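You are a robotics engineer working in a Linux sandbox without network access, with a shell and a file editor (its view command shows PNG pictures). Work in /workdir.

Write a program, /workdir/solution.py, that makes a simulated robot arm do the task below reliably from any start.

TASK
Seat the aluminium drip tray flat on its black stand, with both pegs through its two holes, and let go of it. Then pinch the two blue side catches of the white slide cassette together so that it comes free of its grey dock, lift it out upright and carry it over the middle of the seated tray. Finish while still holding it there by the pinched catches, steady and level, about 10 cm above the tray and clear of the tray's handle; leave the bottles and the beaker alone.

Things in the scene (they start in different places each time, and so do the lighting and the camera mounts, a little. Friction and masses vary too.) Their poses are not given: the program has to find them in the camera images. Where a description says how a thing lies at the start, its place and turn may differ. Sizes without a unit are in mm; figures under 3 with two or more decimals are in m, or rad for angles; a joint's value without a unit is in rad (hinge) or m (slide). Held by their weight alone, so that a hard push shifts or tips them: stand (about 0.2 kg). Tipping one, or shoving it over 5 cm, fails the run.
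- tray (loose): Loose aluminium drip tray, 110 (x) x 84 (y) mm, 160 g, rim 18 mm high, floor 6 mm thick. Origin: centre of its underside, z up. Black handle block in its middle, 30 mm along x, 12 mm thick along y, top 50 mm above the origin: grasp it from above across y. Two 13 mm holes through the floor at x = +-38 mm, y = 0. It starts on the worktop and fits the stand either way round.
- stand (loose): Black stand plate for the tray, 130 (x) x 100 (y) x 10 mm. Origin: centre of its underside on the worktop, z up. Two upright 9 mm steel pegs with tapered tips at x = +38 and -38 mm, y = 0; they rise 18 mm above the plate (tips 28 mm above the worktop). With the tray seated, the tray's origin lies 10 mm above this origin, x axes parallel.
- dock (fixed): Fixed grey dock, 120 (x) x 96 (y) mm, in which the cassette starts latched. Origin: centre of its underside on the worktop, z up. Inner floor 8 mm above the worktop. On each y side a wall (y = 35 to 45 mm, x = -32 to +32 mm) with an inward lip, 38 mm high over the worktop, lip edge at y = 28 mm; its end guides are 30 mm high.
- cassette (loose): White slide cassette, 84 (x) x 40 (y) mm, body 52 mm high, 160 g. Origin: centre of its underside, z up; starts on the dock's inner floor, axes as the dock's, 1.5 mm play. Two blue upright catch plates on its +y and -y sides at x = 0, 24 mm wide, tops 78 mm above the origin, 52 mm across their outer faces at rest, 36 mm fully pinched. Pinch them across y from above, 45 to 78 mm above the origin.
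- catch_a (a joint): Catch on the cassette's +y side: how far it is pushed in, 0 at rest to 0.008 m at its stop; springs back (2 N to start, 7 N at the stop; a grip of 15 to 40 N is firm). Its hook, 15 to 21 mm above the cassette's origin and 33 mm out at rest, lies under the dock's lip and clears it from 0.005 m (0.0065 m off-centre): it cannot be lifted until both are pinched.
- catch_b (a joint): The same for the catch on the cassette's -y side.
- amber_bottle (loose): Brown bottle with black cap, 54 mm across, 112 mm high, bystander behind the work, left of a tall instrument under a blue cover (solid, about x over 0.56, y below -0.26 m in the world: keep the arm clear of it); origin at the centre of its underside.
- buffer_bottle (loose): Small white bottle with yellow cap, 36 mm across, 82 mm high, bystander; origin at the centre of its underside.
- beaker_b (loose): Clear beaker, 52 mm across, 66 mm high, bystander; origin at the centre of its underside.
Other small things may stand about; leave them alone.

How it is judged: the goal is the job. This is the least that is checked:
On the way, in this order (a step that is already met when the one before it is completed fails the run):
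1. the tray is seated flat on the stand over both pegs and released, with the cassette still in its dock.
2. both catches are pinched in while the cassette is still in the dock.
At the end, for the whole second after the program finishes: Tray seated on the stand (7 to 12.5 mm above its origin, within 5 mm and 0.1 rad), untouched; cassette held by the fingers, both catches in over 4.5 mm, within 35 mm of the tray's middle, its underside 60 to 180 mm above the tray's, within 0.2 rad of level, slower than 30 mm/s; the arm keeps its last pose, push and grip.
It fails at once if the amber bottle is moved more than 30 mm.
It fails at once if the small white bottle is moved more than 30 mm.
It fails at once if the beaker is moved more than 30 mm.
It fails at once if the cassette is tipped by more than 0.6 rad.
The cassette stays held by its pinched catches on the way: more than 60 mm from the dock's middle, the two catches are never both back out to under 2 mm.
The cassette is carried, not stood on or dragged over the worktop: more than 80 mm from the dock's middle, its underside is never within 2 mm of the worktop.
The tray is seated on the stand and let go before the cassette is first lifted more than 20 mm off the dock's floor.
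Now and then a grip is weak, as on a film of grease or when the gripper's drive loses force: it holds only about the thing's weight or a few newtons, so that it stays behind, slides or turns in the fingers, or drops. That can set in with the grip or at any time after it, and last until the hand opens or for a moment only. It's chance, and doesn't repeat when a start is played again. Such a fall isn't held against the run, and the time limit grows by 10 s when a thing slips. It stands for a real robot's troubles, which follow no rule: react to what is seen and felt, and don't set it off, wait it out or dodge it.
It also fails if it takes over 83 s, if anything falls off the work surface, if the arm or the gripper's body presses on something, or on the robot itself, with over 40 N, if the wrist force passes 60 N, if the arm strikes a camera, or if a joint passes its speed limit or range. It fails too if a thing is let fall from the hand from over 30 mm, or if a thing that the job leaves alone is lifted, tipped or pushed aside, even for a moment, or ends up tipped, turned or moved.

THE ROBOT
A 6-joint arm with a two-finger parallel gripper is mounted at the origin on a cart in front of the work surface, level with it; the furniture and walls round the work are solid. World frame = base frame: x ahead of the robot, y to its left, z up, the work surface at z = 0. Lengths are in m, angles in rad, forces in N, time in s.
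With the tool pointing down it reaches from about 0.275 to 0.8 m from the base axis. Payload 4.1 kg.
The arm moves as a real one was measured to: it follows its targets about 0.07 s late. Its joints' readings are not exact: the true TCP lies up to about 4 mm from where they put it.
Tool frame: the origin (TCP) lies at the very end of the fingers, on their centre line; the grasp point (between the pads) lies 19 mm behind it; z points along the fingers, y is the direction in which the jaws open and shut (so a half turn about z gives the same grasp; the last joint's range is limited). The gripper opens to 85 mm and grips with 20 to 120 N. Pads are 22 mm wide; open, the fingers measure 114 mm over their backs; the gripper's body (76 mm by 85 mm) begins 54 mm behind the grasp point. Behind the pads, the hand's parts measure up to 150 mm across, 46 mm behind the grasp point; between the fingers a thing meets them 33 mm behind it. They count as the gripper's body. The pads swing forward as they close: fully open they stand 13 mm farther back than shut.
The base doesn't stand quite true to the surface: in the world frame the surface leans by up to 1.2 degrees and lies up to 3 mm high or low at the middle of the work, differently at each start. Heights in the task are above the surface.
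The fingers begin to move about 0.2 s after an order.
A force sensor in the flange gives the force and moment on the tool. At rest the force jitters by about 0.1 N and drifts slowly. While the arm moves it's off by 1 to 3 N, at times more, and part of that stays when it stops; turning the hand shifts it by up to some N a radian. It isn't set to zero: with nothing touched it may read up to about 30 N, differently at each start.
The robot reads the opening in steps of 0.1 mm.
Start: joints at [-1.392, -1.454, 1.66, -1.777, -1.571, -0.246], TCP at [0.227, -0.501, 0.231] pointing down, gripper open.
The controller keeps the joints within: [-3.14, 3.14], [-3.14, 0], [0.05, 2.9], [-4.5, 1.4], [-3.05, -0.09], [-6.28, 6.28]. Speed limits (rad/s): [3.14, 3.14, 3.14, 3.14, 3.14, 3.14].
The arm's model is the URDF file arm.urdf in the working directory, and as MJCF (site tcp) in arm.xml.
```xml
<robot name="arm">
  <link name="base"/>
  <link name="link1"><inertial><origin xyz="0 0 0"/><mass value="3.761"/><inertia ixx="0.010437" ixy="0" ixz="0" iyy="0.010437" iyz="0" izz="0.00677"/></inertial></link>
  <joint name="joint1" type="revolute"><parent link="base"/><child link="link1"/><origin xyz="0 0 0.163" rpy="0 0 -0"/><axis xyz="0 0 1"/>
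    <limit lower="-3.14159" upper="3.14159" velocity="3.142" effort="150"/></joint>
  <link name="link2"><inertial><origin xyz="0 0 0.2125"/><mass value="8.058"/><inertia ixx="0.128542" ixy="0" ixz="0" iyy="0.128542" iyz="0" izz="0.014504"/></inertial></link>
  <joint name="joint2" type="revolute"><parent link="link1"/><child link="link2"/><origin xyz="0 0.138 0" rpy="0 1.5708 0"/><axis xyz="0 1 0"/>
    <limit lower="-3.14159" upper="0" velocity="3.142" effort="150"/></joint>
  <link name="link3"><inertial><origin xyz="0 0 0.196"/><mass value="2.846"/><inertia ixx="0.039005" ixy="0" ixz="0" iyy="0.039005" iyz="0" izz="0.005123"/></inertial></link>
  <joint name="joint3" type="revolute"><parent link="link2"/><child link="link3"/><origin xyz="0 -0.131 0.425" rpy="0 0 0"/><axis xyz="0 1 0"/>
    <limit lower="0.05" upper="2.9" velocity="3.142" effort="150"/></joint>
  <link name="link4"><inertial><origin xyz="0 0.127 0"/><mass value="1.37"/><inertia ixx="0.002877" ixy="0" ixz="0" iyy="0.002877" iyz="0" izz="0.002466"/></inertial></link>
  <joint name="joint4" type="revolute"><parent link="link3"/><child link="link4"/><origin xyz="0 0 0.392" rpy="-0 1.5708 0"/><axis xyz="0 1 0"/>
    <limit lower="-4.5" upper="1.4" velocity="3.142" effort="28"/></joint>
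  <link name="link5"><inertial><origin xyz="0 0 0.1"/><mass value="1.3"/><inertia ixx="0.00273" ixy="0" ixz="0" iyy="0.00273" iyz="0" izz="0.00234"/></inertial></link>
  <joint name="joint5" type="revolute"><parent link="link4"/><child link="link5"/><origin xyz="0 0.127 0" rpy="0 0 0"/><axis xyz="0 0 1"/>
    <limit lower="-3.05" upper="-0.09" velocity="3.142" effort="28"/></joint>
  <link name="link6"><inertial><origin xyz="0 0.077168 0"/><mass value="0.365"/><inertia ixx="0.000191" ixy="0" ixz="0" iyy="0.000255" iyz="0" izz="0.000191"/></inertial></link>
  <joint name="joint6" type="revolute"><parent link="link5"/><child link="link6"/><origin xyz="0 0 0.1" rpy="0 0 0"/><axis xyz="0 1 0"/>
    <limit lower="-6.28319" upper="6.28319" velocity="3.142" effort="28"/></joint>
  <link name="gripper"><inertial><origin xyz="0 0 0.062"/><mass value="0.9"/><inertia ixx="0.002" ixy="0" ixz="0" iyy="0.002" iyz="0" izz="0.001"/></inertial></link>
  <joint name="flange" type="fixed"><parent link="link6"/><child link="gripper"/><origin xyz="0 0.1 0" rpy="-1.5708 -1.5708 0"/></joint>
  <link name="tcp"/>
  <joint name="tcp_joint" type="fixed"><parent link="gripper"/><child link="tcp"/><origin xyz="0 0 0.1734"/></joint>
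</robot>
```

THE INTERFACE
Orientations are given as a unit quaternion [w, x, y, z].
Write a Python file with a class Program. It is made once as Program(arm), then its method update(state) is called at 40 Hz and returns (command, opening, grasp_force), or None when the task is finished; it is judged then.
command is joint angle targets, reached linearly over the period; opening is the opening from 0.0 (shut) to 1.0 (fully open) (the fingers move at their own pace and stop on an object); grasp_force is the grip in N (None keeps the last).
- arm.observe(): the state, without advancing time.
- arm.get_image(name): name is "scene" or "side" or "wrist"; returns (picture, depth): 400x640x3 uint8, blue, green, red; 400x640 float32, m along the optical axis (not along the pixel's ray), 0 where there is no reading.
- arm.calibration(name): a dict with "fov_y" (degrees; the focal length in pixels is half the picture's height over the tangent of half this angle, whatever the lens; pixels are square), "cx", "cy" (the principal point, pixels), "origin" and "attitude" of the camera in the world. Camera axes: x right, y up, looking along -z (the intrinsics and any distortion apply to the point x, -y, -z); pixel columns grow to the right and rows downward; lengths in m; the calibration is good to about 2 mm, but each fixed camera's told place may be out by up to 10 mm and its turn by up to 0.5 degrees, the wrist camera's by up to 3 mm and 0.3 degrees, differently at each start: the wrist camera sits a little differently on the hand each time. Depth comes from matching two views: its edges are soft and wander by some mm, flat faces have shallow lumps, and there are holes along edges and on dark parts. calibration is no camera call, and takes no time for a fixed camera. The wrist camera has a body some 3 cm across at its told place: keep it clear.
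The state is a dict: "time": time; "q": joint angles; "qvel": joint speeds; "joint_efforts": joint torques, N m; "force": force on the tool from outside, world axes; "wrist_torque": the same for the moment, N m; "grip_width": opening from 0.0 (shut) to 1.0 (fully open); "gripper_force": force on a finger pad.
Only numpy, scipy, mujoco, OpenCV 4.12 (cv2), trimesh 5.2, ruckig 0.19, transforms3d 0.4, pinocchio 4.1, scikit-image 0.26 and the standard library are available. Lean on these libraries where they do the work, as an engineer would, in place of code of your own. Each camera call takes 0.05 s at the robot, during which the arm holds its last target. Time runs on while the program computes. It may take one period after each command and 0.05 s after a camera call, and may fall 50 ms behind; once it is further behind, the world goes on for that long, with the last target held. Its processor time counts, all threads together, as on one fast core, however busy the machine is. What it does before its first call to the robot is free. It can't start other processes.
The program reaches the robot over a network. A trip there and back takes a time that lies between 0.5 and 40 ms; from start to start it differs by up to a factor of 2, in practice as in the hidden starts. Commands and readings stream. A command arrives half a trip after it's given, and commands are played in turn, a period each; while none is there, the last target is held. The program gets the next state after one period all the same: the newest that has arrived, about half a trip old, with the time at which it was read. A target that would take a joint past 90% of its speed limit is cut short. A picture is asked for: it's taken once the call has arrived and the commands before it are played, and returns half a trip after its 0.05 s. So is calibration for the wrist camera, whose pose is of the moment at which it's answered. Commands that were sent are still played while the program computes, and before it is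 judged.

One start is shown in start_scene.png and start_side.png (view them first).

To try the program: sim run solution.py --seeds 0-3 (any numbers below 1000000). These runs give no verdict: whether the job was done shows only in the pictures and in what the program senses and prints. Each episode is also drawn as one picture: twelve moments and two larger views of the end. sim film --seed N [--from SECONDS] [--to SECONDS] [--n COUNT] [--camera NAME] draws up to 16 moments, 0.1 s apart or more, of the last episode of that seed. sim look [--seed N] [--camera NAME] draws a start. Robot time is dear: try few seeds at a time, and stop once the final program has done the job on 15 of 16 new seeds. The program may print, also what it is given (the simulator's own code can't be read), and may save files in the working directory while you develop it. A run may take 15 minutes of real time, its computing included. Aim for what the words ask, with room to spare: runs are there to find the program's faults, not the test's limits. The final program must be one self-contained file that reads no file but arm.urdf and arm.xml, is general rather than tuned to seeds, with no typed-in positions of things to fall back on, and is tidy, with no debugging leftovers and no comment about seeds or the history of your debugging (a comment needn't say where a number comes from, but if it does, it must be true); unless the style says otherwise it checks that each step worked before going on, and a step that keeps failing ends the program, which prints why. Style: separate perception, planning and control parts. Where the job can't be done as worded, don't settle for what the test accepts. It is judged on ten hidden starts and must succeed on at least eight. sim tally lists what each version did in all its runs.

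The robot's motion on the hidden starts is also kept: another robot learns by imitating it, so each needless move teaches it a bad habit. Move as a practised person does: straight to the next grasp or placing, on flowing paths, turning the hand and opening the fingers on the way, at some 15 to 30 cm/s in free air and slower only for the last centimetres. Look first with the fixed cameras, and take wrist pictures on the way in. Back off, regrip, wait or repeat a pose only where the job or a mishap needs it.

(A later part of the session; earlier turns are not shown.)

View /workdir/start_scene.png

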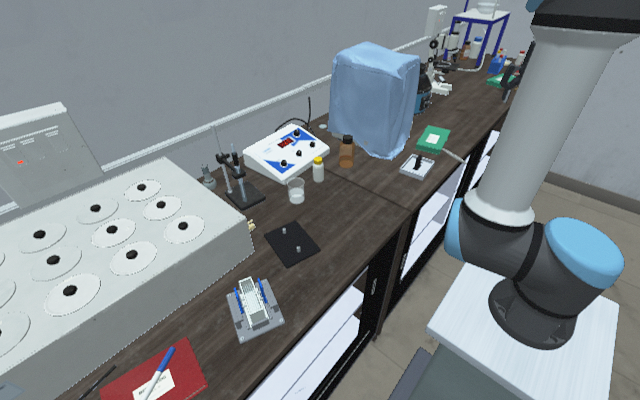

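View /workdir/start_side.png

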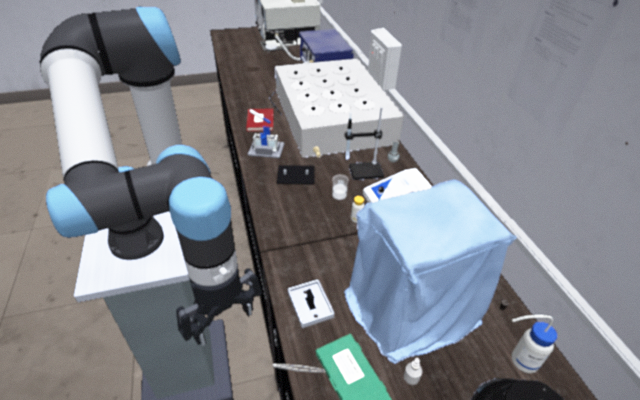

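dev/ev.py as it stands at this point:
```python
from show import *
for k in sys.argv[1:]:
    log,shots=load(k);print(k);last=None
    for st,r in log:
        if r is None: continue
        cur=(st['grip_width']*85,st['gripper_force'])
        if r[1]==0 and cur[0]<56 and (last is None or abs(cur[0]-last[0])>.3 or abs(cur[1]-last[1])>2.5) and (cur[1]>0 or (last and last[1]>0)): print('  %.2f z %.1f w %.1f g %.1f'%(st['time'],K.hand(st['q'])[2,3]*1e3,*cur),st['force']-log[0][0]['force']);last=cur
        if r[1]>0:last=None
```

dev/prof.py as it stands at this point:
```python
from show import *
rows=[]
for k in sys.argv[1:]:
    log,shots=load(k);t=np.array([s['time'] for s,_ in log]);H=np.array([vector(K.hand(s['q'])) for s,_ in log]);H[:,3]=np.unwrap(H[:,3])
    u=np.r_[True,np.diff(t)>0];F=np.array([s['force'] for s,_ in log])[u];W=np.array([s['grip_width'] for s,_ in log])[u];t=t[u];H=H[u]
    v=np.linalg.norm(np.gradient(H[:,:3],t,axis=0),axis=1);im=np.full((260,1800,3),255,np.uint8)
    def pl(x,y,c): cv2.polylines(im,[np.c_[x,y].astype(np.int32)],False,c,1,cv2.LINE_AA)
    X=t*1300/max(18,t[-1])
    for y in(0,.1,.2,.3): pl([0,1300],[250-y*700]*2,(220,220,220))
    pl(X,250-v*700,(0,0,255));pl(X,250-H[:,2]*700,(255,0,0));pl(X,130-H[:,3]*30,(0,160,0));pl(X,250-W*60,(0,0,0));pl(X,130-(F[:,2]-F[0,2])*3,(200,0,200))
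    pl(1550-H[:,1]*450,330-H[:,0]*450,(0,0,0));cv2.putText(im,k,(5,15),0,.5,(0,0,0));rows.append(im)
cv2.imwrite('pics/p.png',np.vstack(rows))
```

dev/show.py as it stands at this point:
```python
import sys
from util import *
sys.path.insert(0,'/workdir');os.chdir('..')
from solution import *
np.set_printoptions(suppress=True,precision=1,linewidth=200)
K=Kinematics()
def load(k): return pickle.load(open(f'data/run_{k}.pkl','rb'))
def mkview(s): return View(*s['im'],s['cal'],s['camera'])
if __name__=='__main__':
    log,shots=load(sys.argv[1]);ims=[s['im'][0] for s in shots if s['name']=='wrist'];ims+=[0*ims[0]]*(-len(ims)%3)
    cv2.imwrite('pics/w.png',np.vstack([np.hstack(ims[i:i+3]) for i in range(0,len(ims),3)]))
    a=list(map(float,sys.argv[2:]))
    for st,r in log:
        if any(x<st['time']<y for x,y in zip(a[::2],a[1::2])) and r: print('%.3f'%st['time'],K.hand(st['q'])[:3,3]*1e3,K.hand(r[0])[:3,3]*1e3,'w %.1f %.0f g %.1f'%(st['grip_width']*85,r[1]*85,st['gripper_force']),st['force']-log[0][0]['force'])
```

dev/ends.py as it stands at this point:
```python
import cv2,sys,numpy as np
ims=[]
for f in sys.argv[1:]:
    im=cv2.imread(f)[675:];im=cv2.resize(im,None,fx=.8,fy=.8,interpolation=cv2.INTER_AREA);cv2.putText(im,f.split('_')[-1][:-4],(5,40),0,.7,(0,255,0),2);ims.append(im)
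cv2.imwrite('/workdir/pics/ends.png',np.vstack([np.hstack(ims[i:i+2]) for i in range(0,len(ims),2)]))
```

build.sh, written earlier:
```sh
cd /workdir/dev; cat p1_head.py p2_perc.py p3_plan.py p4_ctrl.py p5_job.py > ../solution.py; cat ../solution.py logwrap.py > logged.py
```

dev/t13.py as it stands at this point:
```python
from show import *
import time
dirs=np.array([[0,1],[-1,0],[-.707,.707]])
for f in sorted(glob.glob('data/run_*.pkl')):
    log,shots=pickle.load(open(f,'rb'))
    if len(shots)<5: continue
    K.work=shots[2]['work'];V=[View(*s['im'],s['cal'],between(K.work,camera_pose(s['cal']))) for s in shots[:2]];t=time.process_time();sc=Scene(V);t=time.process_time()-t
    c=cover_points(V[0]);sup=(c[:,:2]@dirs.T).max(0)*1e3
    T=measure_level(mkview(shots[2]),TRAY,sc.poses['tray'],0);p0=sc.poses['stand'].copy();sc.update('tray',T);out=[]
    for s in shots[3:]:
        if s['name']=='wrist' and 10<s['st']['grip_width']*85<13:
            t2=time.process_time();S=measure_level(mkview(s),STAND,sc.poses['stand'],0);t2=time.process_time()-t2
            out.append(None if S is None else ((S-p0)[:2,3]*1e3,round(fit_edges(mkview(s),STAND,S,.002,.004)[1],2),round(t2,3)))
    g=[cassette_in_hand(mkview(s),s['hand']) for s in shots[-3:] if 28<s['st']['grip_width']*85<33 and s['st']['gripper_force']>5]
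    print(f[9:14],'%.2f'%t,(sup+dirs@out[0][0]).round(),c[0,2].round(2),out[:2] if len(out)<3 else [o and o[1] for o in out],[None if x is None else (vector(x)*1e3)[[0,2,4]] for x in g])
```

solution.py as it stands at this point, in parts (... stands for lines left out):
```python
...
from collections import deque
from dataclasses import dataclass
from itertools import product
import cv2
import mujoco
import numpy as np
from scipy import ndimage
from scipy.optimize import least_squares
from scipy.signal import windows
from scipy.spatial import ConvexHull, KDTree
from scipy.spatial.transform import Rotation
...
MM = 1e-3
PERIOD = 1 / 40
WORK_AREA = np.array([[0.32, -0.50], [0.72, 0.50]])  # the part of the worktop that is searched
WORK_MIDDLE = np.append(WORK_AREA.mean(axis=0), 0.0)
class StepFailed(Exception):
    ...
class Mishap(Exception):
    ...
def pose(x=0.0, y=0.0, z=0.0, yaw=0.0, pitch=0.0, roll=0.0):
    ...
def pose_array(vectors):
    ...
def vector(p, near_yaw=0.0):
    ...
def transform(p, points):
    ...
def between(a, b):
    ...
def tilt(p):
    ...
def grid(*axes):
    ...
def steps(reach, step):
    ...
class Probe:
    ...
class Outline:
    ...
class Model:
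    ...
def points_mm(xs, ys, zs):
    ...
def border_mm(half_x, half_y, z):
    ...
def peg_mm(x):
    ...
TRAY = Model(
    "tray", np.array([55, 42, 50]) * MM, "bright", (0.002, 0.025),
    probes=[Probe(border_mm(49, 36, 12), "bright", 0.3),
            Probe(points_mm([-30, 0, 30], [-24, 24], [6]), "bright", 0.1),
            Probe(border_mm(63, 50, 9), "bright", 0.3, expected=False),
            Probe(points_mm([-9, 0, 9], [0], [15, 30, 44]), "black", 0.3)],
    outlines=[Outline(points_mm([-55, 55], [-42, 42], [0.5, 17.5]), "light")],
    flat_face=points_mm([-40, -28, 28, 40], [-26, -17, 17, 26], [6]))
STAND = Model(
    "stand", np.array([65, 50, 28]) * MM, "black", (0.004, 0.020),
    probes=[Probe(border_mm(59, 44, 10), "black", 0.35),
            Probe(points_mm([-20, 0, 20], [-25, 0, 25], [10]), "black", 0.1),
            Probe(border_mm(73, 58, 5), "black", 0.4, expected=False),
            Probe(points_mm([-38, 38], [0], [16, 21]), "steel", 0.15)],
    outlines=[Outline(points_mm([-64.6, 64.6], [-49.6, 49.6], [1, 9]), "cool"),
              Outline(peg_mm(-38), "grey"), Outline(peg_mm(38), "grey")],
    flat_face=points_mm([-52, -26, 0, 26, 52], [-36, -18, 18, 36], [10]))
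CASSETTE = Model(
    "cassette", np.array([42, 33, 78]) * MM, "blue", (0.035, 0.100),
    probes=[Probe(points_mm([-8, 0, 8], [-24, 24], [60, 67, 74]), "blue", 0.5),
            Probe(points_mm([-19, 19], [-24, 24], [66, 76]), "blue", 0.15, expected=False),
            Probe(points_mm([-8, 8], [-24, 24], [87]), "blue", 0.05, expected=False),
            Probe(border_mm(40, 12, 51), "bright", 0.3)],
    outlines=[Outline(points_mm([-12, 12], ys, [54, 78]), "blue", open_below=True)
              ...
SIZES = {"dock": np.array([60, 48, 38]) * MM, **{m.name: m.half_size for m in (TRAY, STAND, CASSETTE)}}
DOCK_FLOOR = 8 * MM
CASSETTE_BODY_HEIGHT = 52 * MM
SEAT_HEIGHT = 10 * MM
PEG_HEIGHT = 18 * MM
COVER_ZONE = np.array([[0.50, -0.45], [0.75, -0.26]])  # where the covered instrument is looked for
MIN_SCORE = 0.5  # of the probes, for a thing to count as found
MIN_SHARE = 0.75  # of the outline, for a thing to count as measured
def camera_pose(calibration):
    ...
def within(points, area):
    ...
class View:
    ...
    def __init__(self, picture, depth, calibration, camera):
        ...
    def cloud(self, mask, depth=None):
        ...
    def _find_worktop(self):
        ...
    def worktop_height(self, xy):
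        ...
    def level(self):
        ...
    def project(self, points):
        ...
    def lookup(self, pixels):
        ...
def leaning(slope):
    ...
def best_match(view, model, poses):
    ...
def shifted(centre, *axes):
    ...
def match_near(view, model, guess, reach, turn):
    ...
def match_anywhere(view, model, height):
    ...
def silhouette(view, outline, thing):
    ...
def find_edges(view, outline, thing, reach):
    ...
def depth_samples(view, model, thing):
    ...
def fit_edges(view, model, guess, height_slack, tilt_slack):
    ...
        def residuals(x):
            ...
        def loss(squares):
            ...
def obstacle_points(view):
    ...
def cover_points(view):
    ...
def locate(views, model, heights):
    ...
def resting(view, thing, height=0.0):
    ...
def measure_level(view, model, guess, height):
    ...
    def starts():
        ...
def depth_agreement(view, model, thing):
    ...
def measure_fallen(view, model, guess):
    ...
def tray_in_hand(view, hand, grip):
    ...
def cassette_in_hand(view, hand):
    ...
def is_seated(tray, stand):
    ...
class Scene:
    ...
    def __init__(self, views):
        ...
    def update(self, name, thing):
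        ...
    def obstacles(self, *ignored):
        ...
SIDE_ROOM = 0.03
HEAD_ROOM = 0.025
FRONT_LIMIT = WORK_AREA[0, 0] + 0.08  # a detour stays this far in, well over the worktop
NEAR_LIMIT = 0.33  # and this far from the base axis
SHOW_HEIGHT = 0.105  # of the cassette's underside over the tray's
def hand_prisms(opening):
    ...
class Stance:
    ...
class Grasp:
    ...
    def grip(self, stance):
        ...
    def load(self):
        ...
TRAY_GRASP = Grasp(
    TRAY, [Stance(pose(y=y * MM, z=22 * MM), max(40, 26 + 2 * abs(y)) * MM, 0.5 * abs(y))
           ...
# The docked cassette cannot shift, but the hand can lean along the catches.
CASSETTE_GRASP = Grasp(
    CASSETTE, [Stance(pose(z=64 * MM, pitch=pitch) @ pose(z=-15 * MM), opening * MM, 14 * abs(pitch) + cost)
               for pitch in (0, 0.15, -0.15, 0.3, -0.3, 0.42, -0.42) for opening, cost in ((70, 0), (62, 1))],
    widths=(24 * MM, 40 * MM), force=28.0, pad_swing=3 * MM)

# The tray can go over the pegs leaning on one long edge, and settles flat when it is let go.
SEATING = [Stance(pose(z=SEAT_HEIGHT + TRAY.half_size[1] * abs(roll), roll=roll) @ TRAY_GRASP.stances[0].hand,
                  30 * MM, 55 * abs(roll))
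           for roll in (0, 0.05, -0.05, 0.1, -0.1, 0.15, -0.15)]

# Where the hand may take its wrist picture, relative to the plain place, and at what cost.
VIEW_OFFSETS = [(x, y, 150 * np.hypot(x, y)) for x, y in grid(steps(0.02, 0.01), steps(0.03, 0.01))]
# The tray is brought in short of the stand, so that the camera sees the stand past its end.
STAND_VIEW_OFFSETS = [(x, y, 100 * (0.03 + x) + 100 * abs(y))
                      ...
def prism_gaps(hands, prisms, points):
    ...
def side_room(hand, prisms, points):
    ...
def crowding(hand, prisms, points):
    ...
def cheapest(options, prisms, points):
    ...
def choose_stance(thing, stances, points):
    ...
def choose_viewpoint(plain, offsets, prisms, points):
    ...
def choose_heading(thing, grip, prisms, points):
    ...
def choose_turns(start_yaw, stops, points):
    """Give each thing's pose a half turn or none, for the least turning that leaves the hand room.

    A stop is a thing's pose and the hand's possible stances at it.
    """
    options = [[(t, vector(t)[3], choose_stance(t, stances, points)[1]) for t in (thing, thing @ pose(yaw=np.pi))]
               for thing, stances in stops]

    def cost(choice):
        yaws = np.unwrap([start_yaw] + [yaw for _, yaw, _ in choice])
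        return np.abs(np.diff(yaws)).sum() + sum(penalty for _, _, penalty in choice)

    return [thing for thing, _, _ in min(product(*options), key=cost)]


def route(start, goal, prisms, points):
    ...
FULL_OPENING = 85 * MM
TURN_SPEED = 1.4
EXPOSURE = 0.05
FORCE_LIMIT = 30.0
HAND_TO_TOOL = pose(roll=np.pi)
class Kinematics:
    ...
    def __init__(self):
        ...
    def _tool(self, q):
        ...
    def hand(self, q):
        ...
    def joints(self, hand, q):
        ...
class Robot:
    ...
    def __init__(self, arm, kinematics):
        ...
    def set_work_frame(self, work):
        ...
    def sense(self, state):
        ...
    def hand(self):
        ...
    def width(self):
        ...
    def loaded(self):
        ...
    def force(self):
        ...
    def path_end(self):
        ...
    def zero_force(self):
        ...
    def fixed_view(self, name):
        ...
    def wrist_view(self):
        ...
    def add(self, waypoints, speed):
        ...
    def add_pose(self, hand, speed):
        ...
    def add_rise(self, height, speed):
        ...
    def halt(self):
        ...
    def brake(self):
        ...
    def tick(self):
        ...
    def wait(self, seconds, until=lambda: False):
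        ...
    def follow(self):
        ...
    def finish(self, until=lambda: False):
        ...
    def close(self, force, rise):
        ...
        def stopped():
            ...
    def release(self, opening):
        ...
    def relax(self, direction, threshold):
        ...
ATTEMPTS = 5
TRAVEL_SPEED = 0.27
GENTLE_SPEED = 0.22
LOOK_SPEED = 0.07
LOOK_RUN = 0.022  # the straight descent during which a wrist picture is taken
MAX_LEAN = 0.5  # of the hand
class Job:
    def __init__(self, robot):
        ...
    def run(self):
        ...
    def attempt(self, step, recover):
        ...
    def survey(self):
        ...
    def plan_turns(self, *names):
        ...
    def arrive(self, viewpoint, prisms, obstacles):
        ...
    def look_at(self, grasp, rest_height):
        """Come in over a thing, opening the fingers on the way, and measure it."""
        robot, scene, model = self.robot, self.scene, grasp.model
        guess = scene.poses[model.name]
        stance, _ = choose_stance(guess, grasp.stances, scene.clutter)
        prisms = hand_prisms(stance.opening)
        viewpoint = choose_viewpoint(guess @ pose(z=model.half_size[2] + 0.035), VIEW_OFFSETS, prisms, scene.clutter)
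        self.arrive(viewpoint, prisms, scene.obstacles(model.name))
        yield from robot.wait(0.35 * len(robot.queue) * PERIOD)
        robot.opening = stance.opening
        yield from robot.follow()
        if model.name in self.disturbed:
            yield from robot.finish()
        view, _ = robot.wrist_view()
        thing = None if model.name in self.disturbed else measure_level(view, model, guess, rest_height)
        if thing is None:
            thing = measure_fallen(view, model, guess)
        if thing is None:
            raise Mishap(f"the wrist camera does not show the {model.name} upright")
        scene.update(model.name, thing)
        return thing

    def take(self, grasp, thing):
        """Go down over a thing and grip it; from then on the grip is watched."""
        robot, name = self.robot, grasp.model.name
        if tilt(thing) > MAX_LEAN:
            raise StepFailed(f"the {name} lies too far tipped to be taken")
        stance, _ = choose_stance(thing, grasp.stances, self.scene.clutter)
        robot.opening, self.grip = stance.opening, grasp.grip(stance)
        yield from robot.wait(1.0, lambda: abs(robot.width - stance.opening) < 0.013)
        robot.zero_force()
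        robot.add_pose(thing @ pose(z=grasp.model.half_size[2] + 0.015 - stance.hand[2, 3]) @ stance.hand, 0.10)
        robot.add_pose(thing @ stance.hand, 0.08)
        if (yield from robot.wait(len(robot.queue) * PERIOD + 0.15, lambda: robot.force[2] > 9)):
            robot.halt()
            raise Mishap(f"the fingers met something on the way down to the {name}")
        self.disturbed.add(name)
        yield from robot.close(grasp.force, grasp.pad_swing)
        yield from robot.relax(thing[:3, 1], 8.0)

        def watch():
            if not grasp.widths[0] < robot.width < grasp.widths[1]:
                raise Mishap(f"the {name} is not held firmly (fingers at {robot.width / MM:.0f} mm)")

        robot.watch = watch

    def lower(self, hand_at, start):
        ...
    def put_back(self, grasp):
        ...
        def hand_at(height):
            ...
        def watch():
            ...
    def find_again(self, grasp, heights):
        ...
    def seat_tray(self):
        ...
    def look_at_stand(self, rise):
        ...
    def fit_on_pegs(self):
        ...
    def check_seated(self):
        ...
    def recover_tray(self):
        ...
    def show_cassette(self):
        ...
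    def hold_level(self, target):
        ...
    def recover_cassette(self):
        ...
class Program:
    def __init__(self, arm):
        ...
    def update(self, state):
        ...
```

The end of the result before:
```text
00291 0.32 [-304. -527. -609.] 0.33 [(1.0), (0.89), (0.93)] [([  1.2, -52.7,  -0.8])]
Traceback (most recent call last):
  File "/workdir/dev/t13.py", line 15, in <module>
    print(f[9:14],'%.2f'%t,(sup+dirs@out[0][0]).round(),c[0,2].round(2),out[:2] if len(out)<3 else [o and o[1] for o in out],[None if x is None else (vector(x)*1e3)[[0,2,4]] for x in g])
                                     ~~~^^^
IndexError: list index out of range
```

```bash
cd /workdir/dev; sed -i 's/^    print(f\[9:14\]/    if out: print(f[9:14]/' t13.py; OMP_NUM_THREADS=1 python t13.py | sed 's/array//g;s/np.float64//g'; cd ..; sim run dev/logged.py --seeds 2000,2002,2011,1,20 | grep -v drawn
```

```text
00291 0.35 [-304. -527. -609.] 0.33 [(1.0), (0.89), (0.93)] [([  1.2, -52.7,  -0.8])]
03312 0.36 [-299. -524. -610.] 0.33 [(([  1.1, -10. ]), (1.0), 0.029)] [([  1.8, -51.5,  -6.4])]
05061 0.38 [-301. -531. -611.] 0.33 [(([ 0.5, -4.4]), (0.98), 0.03)] [([  1.3, -51. ,  -5.2])]
05236 0.37 [-303. -530. -614.] 0.33 [(([ 7. , -5.9]), (1.0), 0.029)] [([  1.3, -52.4,  -8.4]), ([  1.1, -52.4,  -8.3])]
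07367 0.36 [-300. -532. -615.] 0.34 [(([ 4.5, -2.8]), (1.0), 0.027)] [([  1.3, -51.8,  -7. ])]
07403 0.37 [-301. -528. -614.] 0.33 [(([ 2.1, -1.4]), (1.0), 0.028)] [([  1.4, -51.9,  -6.7])]
08574 0.38 [-303. -523. -610.] 0.33 [(([6.2, 2.1]), (1.0), 0.028)] [([  1.6, -53.2, -11.2])]
11081 0.36 [-300. -526. -613.] 0.33 [(([ 8.6, -3.8]), (1.0), 0.029)] [([  1.6, -50.8, -10.8])]
15314 0.37 [-301. -530. -613.] 0.33 [(([ 6.7, -2. ]), (1.0), 0.029)] [([  2. , -51.8,  -7.8])]
15505 0.34 [-301. -533. -620.] 0.33 [(([4.8, 2.1]), (1.0), 0.027)] [([  0.8, -53.3,  -6. ])]
15797 0.35 [-302. -528. -613.] 0.33 [(([-0.4, -4.4]), (0.98), 0.028)] [([  1.3, -52. ,  -4.5]), ([  1.4, -52.1,  -5.7])]
18924 0.36 [-302. -527. -614.] 0.33 [(([ 5.2, -0.8]), (1.0), 0.03)] [([  2. , -52.1, -10.5]), ([  2. , -52. , -10.3])]
26158 0.40 [-303. -531. -617.] 0.34 [(([ 5.2, -0.3]), (1.0), 0.028)] [([ -0.7, -54. ,  14.3])]
27427 0.38 [-297. -530. -615.] 0.33 [(0.91), (0.91), (0.91), (0.91), (0.91)] []
35773 0.38 [-305. -527. -615.] 0.33 [(([ 2. , -1.5]), (1.0), 0.028)] [([  1.5, -52.8, -12.9]), ([  1.2, -52.7, -11.8]), ([  1.5, -52.7, -13.9])]
35861 0.36 [-300. -531. -614.] 0.32 [(([ -7.7, -12.4]), (1.0), 0.029)] [([  0.8, -55.1,  -2. ]), ([  0.9, -55.1,  -0.6])]
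36184 0.36 [-304. -529. -614.] 0.34 [(([-0.5, -0.5]), (1.0), 0.028)] [([  0.9, -52.1,  -2.2])]
86073 0.36 [-306. -526. -616.] 0.33 [(([ 6.4, -6. ]), (1.0), 0.032)] [([  0.3, -52.1,   1.4]), ([  0.2, -52.1,   2.4])]
88515 0.37 [-303. -536. -611.] 0.33 [(([ 8.4, -6.5]), (1.0), 0.027)] [([  0.2, -53.5,   1.1])]
89710 0.35 [-306. -528. -615.] 0.33 [(([2.1, 4.2]), (0.98), 0.028)] [([  1.8, -51.5,  -7.9])]
90201 0.34 [-304. -525. -613.] 0.33 [(([-3.1, -2.5]), (1.0), 0.028)] [([  1.2, -52. ,  -6.6])]
99765 0.36 [-299. -527. -613.] 0.33 [(([-1.9,  4.6]), (1.0), 0.027)] [([  1.2, -50. ,  -0.4])]
seed 2000: ran (21.46 s, 0.45 s of it while the program computed)
  peaks (forces smoothed over 0.04 s; joint_speed as a share of its limit): {'wrist_N': 20.07, 'joint_speed': 0.55}
  printed:
    key 35773
    stance tray [ 0.  0. 22.  0.  0.  0.] 0.04 [ 60.  26.  52.  83. 260.]
    At 6.2 s: the tray is not held firmly (fingers at 4 mm).
      measured [ 4.570e+02  3.880e+02  7.000e+00 -1.466e+03 -3.000e+00 -1.000e+00] guess [  456.   387.     8. -1467.     0.    -0.]
    stance tray [ 0.  0. 22.  0.  0.  0.] 0.04 [ 63.  28.  55.  82. 261.]
    grip [ -1.1   0.  -26.7   1.5   0.5   0.2] gap -0.8 roll -0.15 [41. 13. 41. 66. 72.]
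    seated [ 0.5  2.5  9.8 -1.6 10.8  3.7] 0.91
    stance cassette [ 0.  0. 49.  0.  0.  0.] 0.07 [ 89. 149. 201. 192. 281.]
    cassette grip [  0.8   0.  -52.4   0.   -1.7   0. ] 0.030913524590163936
    Done: the tray is seated and the cassette is held over it.
seed 2002: ran (15.61 s, 0.38 s of it while the program computed)
  peaks (forces smoothed over 0.04 s; joint_speed as a share of its limit): {'wrist_N': 17.82, 'joint_speed': 0.52}
  printed:
    key 20639
    stance tray [  0. -18.  22.   0.   0.   0.] 0.062 [40. 13. 43. 76. 44.]
    grip [  0.    0.  -22.1  -1.4  11.7   7.1] gap 1.1 roll 0.0 [150. 147. 193. 319. 244.]
    seated [-0.5  0.1 10.7  0.1 15.9 -1.6] 1.0
    stance cassette [ 0.  0. 49.  0.  0.  0.] 0.07 [ 63.  55.  50. 333. 363.]
    cassette grip [  1.1   0.  -52.1   0.   -6.    0. ] 0.03115040983606557
    Done: the tray is seated and the cassette is held over it.
seed 2011: ran (16.62 s, 0.35 s of it while the program computed)
  peaks (forces smoothed over 0.04 s; joint_speed as a share of its limit): {'wrist_N': 20.16, 'joint_speed': 0.58}
  printed:
    key 27427
    stance tray [ 0.  0. 22.  0.  0.  0.] 0.04 [ 70.  46.  76. 225. 203.]
    grip [ -1.    0.  -22.8   4.  -14.8  -6.5] gap 0.7 roll 0.0 [ 85.  82.  61. 254. 176.]
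    seated [  0.    0.2   9.7  -3.2 -22.2  -3.8] 0.93
    stance cassette [ 0.  0. 49.  0.  0.  0.] 0.07 [ 83.  81.  55. 150.  56.]
    cassette grip [  1.    0.  -52.8   0.   -5.5   0. ] 0.031031967213114756
    Done: the tray is seated and the cassette is held over it.
seed 1: ran (19.7 s, 0.48 s of it while the program computed)
  peaks (forces smoothed over 0.04 s; joint_speed as a share of its limit): {'wrist_N': 19.32, 'joint_speed': 0.38}
  printed:
    key 36184
    stance tray [ 0.  0. 22.  0.  0.  0.] 0.04 [100.  91.  81. 197. 229.]
    At 5.6 s: the tray is not held firmly (fingers at 7 mm).
      measured [ 4.560e+02  2.330e+02  3.000e+00 -2.385e+03 -2.000e+00 -1.000e+00] guess [ 4.550e+02  2.320e+02  3.000e+00 -2.386e+03  1.000e+00  0.000e+00]
    stance tray [ 0.  0. 22.  0.  0.  0.] 0.04 [ 98.  95.  76. 196. 217.]
    grip [  0.7   0.  -22.    2.7  10.9  -3.5] gap -0.1 roll 0.0 [ 56.  21.  43. 111.  47.]
    seated [-0.4  0.1  9.8  0.5 10.   1.5] 1.0
    stance cassette [ 0.  0. 49.  0.  0.  0.] 0.07 [124. 155. 232. 257. 243.]
    cassette grip [  1.2   0.  -52.9   0.   -6.    0. ] 0.030795081967213117
    Done: the tray is seated and the cassette is held over it.
seed 20: ran (16.86 s, 0.36 s of it while the program computed)
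  peaks (forces smoothed over 0.04 s; joint_speed as a share of its limit): {'wrist_N': 19.79, 'joint_speed': 0.29}
  printed:
    key 89710
    stance tray [ 0.  0. 22.  0.  0.  0.] 0.04 [104.  70. 141. 242. 195.]
    grip [  0.2   0.  -21.9   0.5   9.3  18.2] gap 1.2 roll 0.0 [ 66.  27.  51. 104.  51.]
    seated [-0.3  0.3 10.7  1.5  9.  -4.2] 1.0
    stance cassette [ 0.  0. 49.  0.  0.  0.] 0.07 [ 96.  94.  76. 309. 522.]
    cassette grip [  1.7   0.  -51.5   0.   -6.2   0. ] 0.030913524590163936
    Done: the tray is seated and the cassette is held over it.
5 run
```

```bash
cd /workdir/dev; python ev.py 35773 36184 | grep -v -E 'w (3|4)[0-9]'; python prof.py 35773 36184 20639 27427; python show.py 35773
```

View /workdir/pics/p.png

View /workdir/pics/w.png

```text
35773
  5.62 z 21.6 w 11.4 g 30.4 [ 2.3 -1.2  0.6]
  5.88 z 23.3 w 11.6 g 20.6 [ 1.9 -1.1 -1.4]
  5.90 z 24.6 w 11.7 g 14.9 [ 2.  -1.2 -1.2]
  5.92 z 26.2 w 11.7 g 12.3 [ 2.6 -0.8 -0.8]
  6.00 z 33.6 w 11.7 g 9.1 [ 1.5  0.2 -0.9]
  6.08 z 42.7 w 11.7 g 6.4 [ 1.7  2.7 -1.2]
  6.12 z 48.5 w 11.3 g 7.1 [ 1.7  2.8 -1.3]
  6.15 z 51.2 w 7.8 g 0.0 [ 1.9  1.9 -1.3]
  9.71 z 22.3 w 11.4 g 30.3 [ 2.2 -0.8  1.4]
  11.93 z 139.7 w 11.6 g 18.7 [ 0.5  0.3 -0.1]
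  11.96 z 139.3 w 11.7 g 14.7 [1.9 1.5 0.7]
  12.03 z 136.9 w 11.3 g 34.4 [ 1.5 -0.6 -0.7]
  17.62 z 63.3 w 50.9 g 2.0 [ 2.3 -2.4  3. ]
36184
  5.08 z 25.8 w 11.4 g 30.5 [-3.1 -0.6  2.2]
  5.33 z 27.6 w 11.7 g 13.9 [-5.2  0.4 -1.4]
  5.38 z 30.6 w 11.7 g 9.9 [-4.9 -0.2 -2.2]
  5.48 z 41.0 w 11.7 g 6.9 [-5.3  2.1 -1. ]
  5.56 z 50.6 w 11.7 g 3.9 [-3.8  2.1  0.5]
  5.58 z 53.8 w 10.8 g 0.0 [-5.   2.3 -0.3]
  9.05 z 25.9 w 11.4 g 30.3 [-3.1 -0.1  0.9]
  16.08 z 60.7 w 50.9 g 2.0 [-6.5  0.2  3. ]
```

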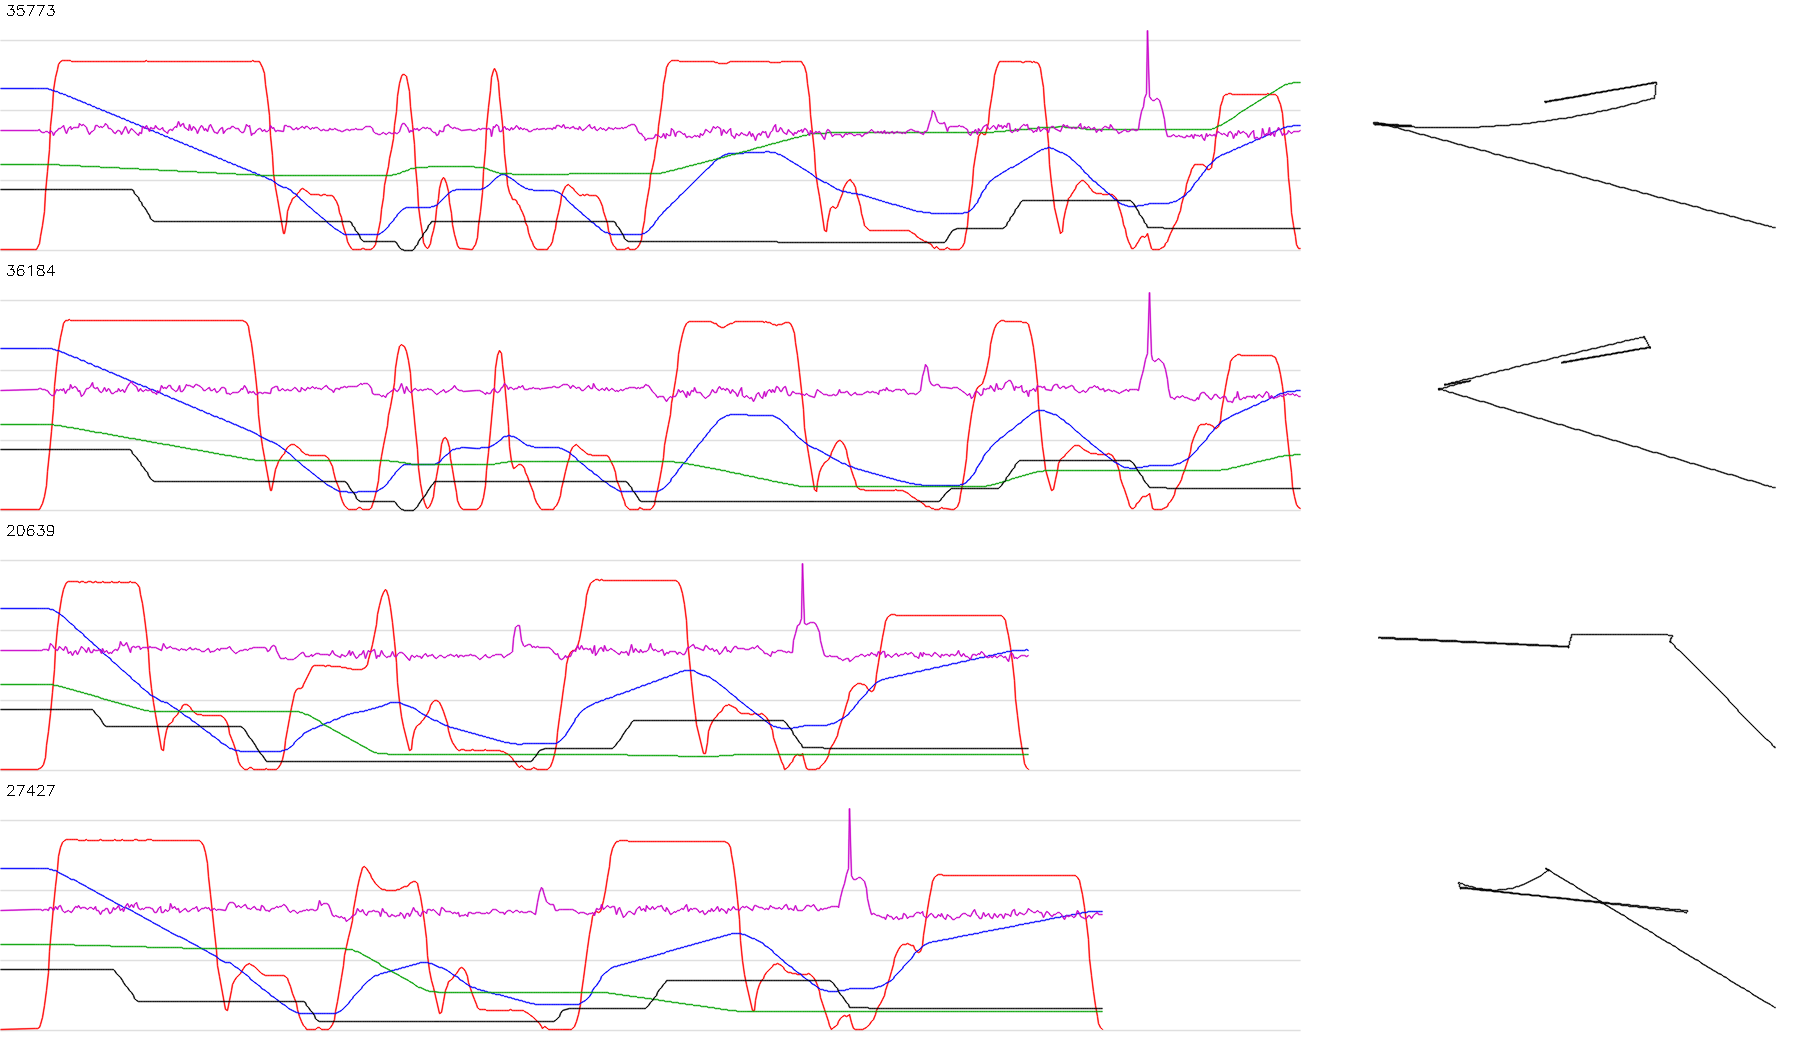

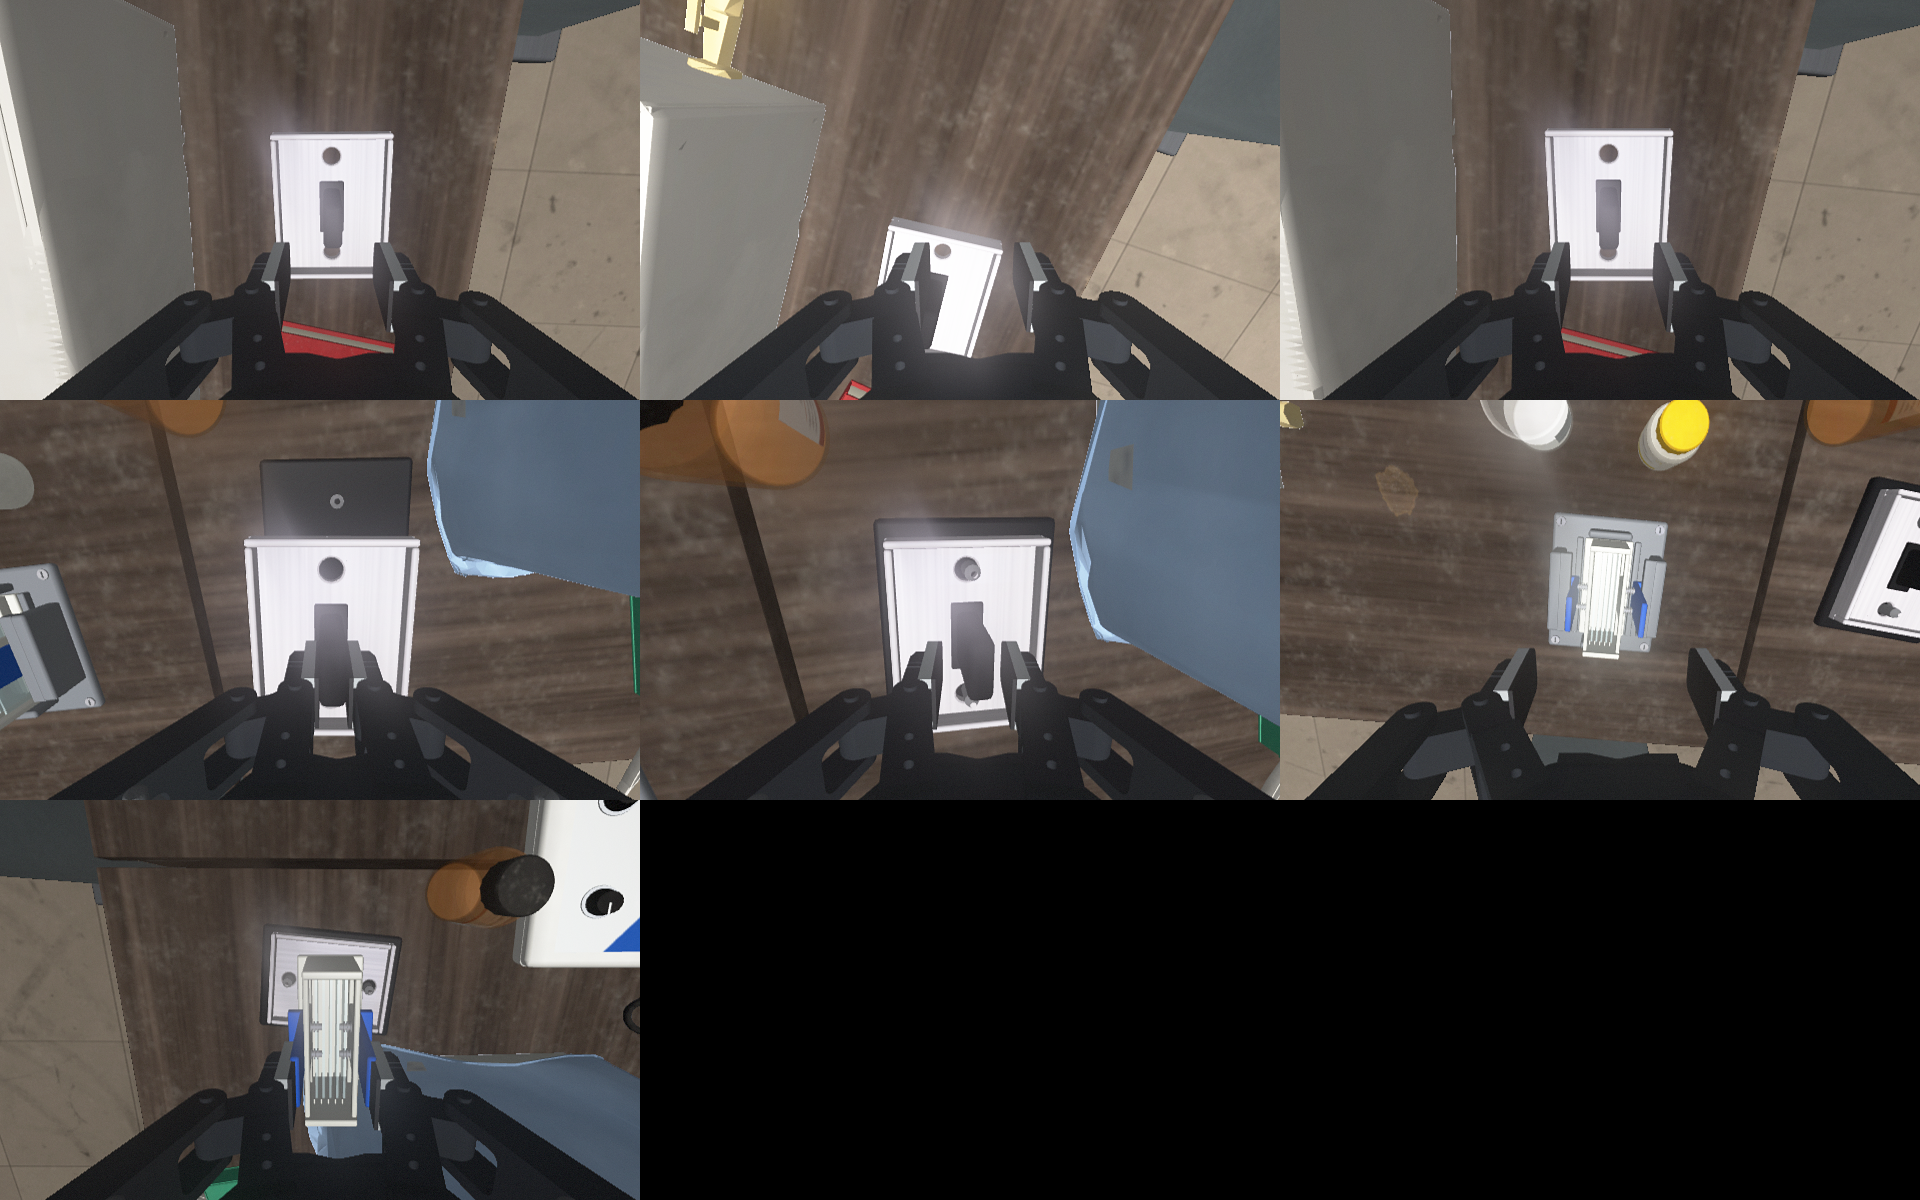

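```bash
cd /workdir/dev; python - <<'E'
def sub(s,a,b):
    assert s.count(a)==1,(a,s.count(a));return s.replace(a,b)
s=open('p5_job.py').read()
s=sub(s,'''        yield from robot.relax(thing[:3, 1], 8.0)
''','''        yield from robot.relax(thing[:3, 1], 8.0)
        self.scene.poses[name] = thing @ pose(y=stance.hand[1, 3])
''')
s=sub(s,'''        viewpoint = choose_viewpoint(guess @ pose(z=model.half_size[2] + 0.035), VIEW_OFFSETS, prisms, scene.clutter)
        self.arrive(viewpoint, prisms, scene.obstacles(model.name))
''','''        plain = guess @ pose(y=stance.hand[1, 3], z=model.half_size[2] + 0.035)
        viewpoint = choose_viewpoint(plain, VIEW_OFFSETS, prisms, scene.clutter)
        self.arrive(viewpoint, prisms, scene.obstacles(model.name))
''')
s=sub(s,'''        robot.add_pose(thing @ pose(z=grasp.model.half_size[2] + 0.015 - stance.hand[2, 3]) @ stance.hand, 0.10)
''','''        clear = grasp.model.half_size[2] + 0.015 - stance.hand[2, 3]
        robot.add_pose(thing @ pose(z=clear) @ stance.hand, 0.10)
''')
open('p5_job.py','w').write(s)
s=open('p3_plan.py').read()
s=sub(s,'''    options = [[(t, vector(t)[3], choose_stance(t, stances, points)[1]) for t in (thing, thing @ pose(yaw=np.pi))]
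               for thing, stances in stops]
''','''    options = [[(turned, vector(turned)[3], choose_stance(turned, stances, points)[1])
                for turned in (thing, thing @ pose(yaw=np.pi))] for thing, stances in stops]
''')
s=sub(s,'''SEATING = [Stance(pose(z=SEAT_HEIGHT + TRAY.half_size[1] * abs(roll), roll=roll) @ TRAY_GRASP.stances[0].hand,
                  30 * MM, 55 * abs(roll))''','''SEATING = [Stance(pose(z=SEAT_HEIGHT + TRAY.half_size[1] * abs(roll), roll=roll)
                  @ TRAY_GRASP.stances[0].hand, 30 * MM, 55 * abs(roll))''')
open('p3_plan.py','w').write(s)
E
sh build.sh; awk 'length>112{print FNR": "length}' ../solution.py
(cat logged.py; echo; echo "FAULTS={'08574':(3,0,0),'00291':(2,.9,99,48),'20639':(1,.2,.3),'15505':(3,0,0)}"; cat faultwrap.py; cat <<'E'
_F=Program
class Program(_F):
    def __init__(s,arm):
        super().__init__(arm)
        i={'08574':11,'15505':13,'00291':6}.get(s.key)
        if i: CASSETTE_GRASP.stances[i].cost=-1
E
) > fault.py; cd ..; sim run dev/fault.py --seeds 0,2,5,2002 | grep -v drawn; python dev/ends.py $(ls -t pics/film_*.png | head -4)
```

View /workdir/pics/ends.png

```text
seed 0: ran (14.34 s, 0.41 s of it while the program computed)
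  peaks (forces smoothed over 0.04 s; joint_speed as a share of its limit): {'wrist_N': 15.84, 'joint_speed': 0.61}
  printed:
    key 08574
    fault (3, 0, 0)
    stance tray [ 0.  0. 22.  0.  0.  0.] 0.04 [ 67.  44.  55. 101. 202.]
    grip [  0.4   0.  -22.    2.6  -2.   15.5] gap 0.1 roll 0.0 [101.  86. 122. 109. 160.]
    seated [ 0.1 -0.   9.9  0.7  2.3  4.1] 1.0
    stance cassette [ -6.   0.  50.   0. 420.   0.] 0.062 [ 55. 101. 197. 177. 164.]
    cassette grip [  28.9    0.   -44.     0.  -430.1    0. ] 0.030913524590163936
    Done: the tray is seated and the cassette is held over it.
seed 2: ran (21.33 s, 0.47 s of it while the program computed)
  peaks (forces smoothed over 0.04 s; joint_speed as a share of its limit): {'wrist_N': 19.99, 'joint_speed': 0.33}
  printed:
    key 00291
    fault (2, 0.9, 99, 48)
    stance tray [ 0.  0. 22.  0.  0.  0.] 0.04 [156. 139. 144. 170. 202.]
    grip [  0.7   0.  -22.2  -0.9   8.2  -8.5] gap 0.1 roll 0.0 [ 60.  30.  60.  77. 112.]
    seated [-0.5 -0.   9.6  8.2  1.4 -0.2] 0.85
    stance cassette [ -4.   0.  50.   0. 300.   0.] 0.07 [ 90.  62.  56. 169. 300.]
    At 11.9 s: the cassette is not held firmly (fingers at 43 mm).
      measured [ 436.  348.   22. -397.    1.    0.] guess [ 436.  347.   24. -401.    0.   -0.]
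    stance cassette [ -4.   0.  50.   0. 300.   0.] 0.07 [ 92.  63.  62. 176. 583.]
    cassette grip [  20.8    0.   -49.6    0.  -309.3    0. ] 0.030558196721311475
    Done: the tray is seated and the cassette is held over it.
seed 5: ran (17.98 s, 0.45 s of it while the program computed)
  peaks (forces smoothed over 0.04 s; joint_speed as a share of its limit): {'wrist_N': 13.9, 'joint_speed': 0.6}
  printed:
    key 15505
    fault (3, 0, 0)
    stance tray [ 0.  0. 22.  0.  0.  0.] 0.04 [ 79.  55.  88. 188. 237.]
    grip [ -0.7   0.  -21.3   0.9  18.8  -8.8] gap 1.1 roll 0.0 [ 88.  72.  70. 105. 279.]
    seated [-0.5 -0.1 11.  -1.4  2.6  5.9] 0.94
    stance cassette [   6.    0.   50.    0. -420.    0.] 0.062 [105. 130. 117. 102. 197.]
    cassette grip [-25.6   0.  -43.8   0.  469.    0. ] 0.031268852459016394
    Done: the tray is seated and the cassette is held over it.
seed 2002: ran (20.01 s, 0.45 s of it while the program computed)
  peaks (forces smoothed over 0.04 s; joint_speed as a share of its limit): {'wrist_N': 17.54, 'joint_speed': 0.52}
  printed:
    key 20639
    fault (1, 0.2, 0.3)
    stance tray [  0. -18.  22.   0.   0.   0.] 0.062 [40. 13. 43. 75. 44.]
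    At 4.5 s: the tray is not held firmly (fingers at 5 mm).
      measured [  475.  -255.     3. -2168.     3.     0.] guess [  475.  -256.     3. -2173.    -0.     0.]
    stance tray [ 0.  0. 22.  0.  0.  0.] 0.04 [63. 28. 55. 90. 56.]
    grip [  0.2   0.  -21.9  -2.1  11.1   0.1] gap 1.4 roll 0.0 [150. 147. 193. 320. 245.]
    seated [-0.2 -0.1 10.9  0.  14.8 -3.2] 1.0
    stance cassette [ 0.  0. 49.  0.  0.  0.] 0.07 [ 63.  55.  50. 333. 364.]
    cassette grip [  1.1   0.  -51.9   0.   -4.8   0. ] 0.03115040983606557
    Done: the tray is seated and the cassette is held over it.
4 run
```

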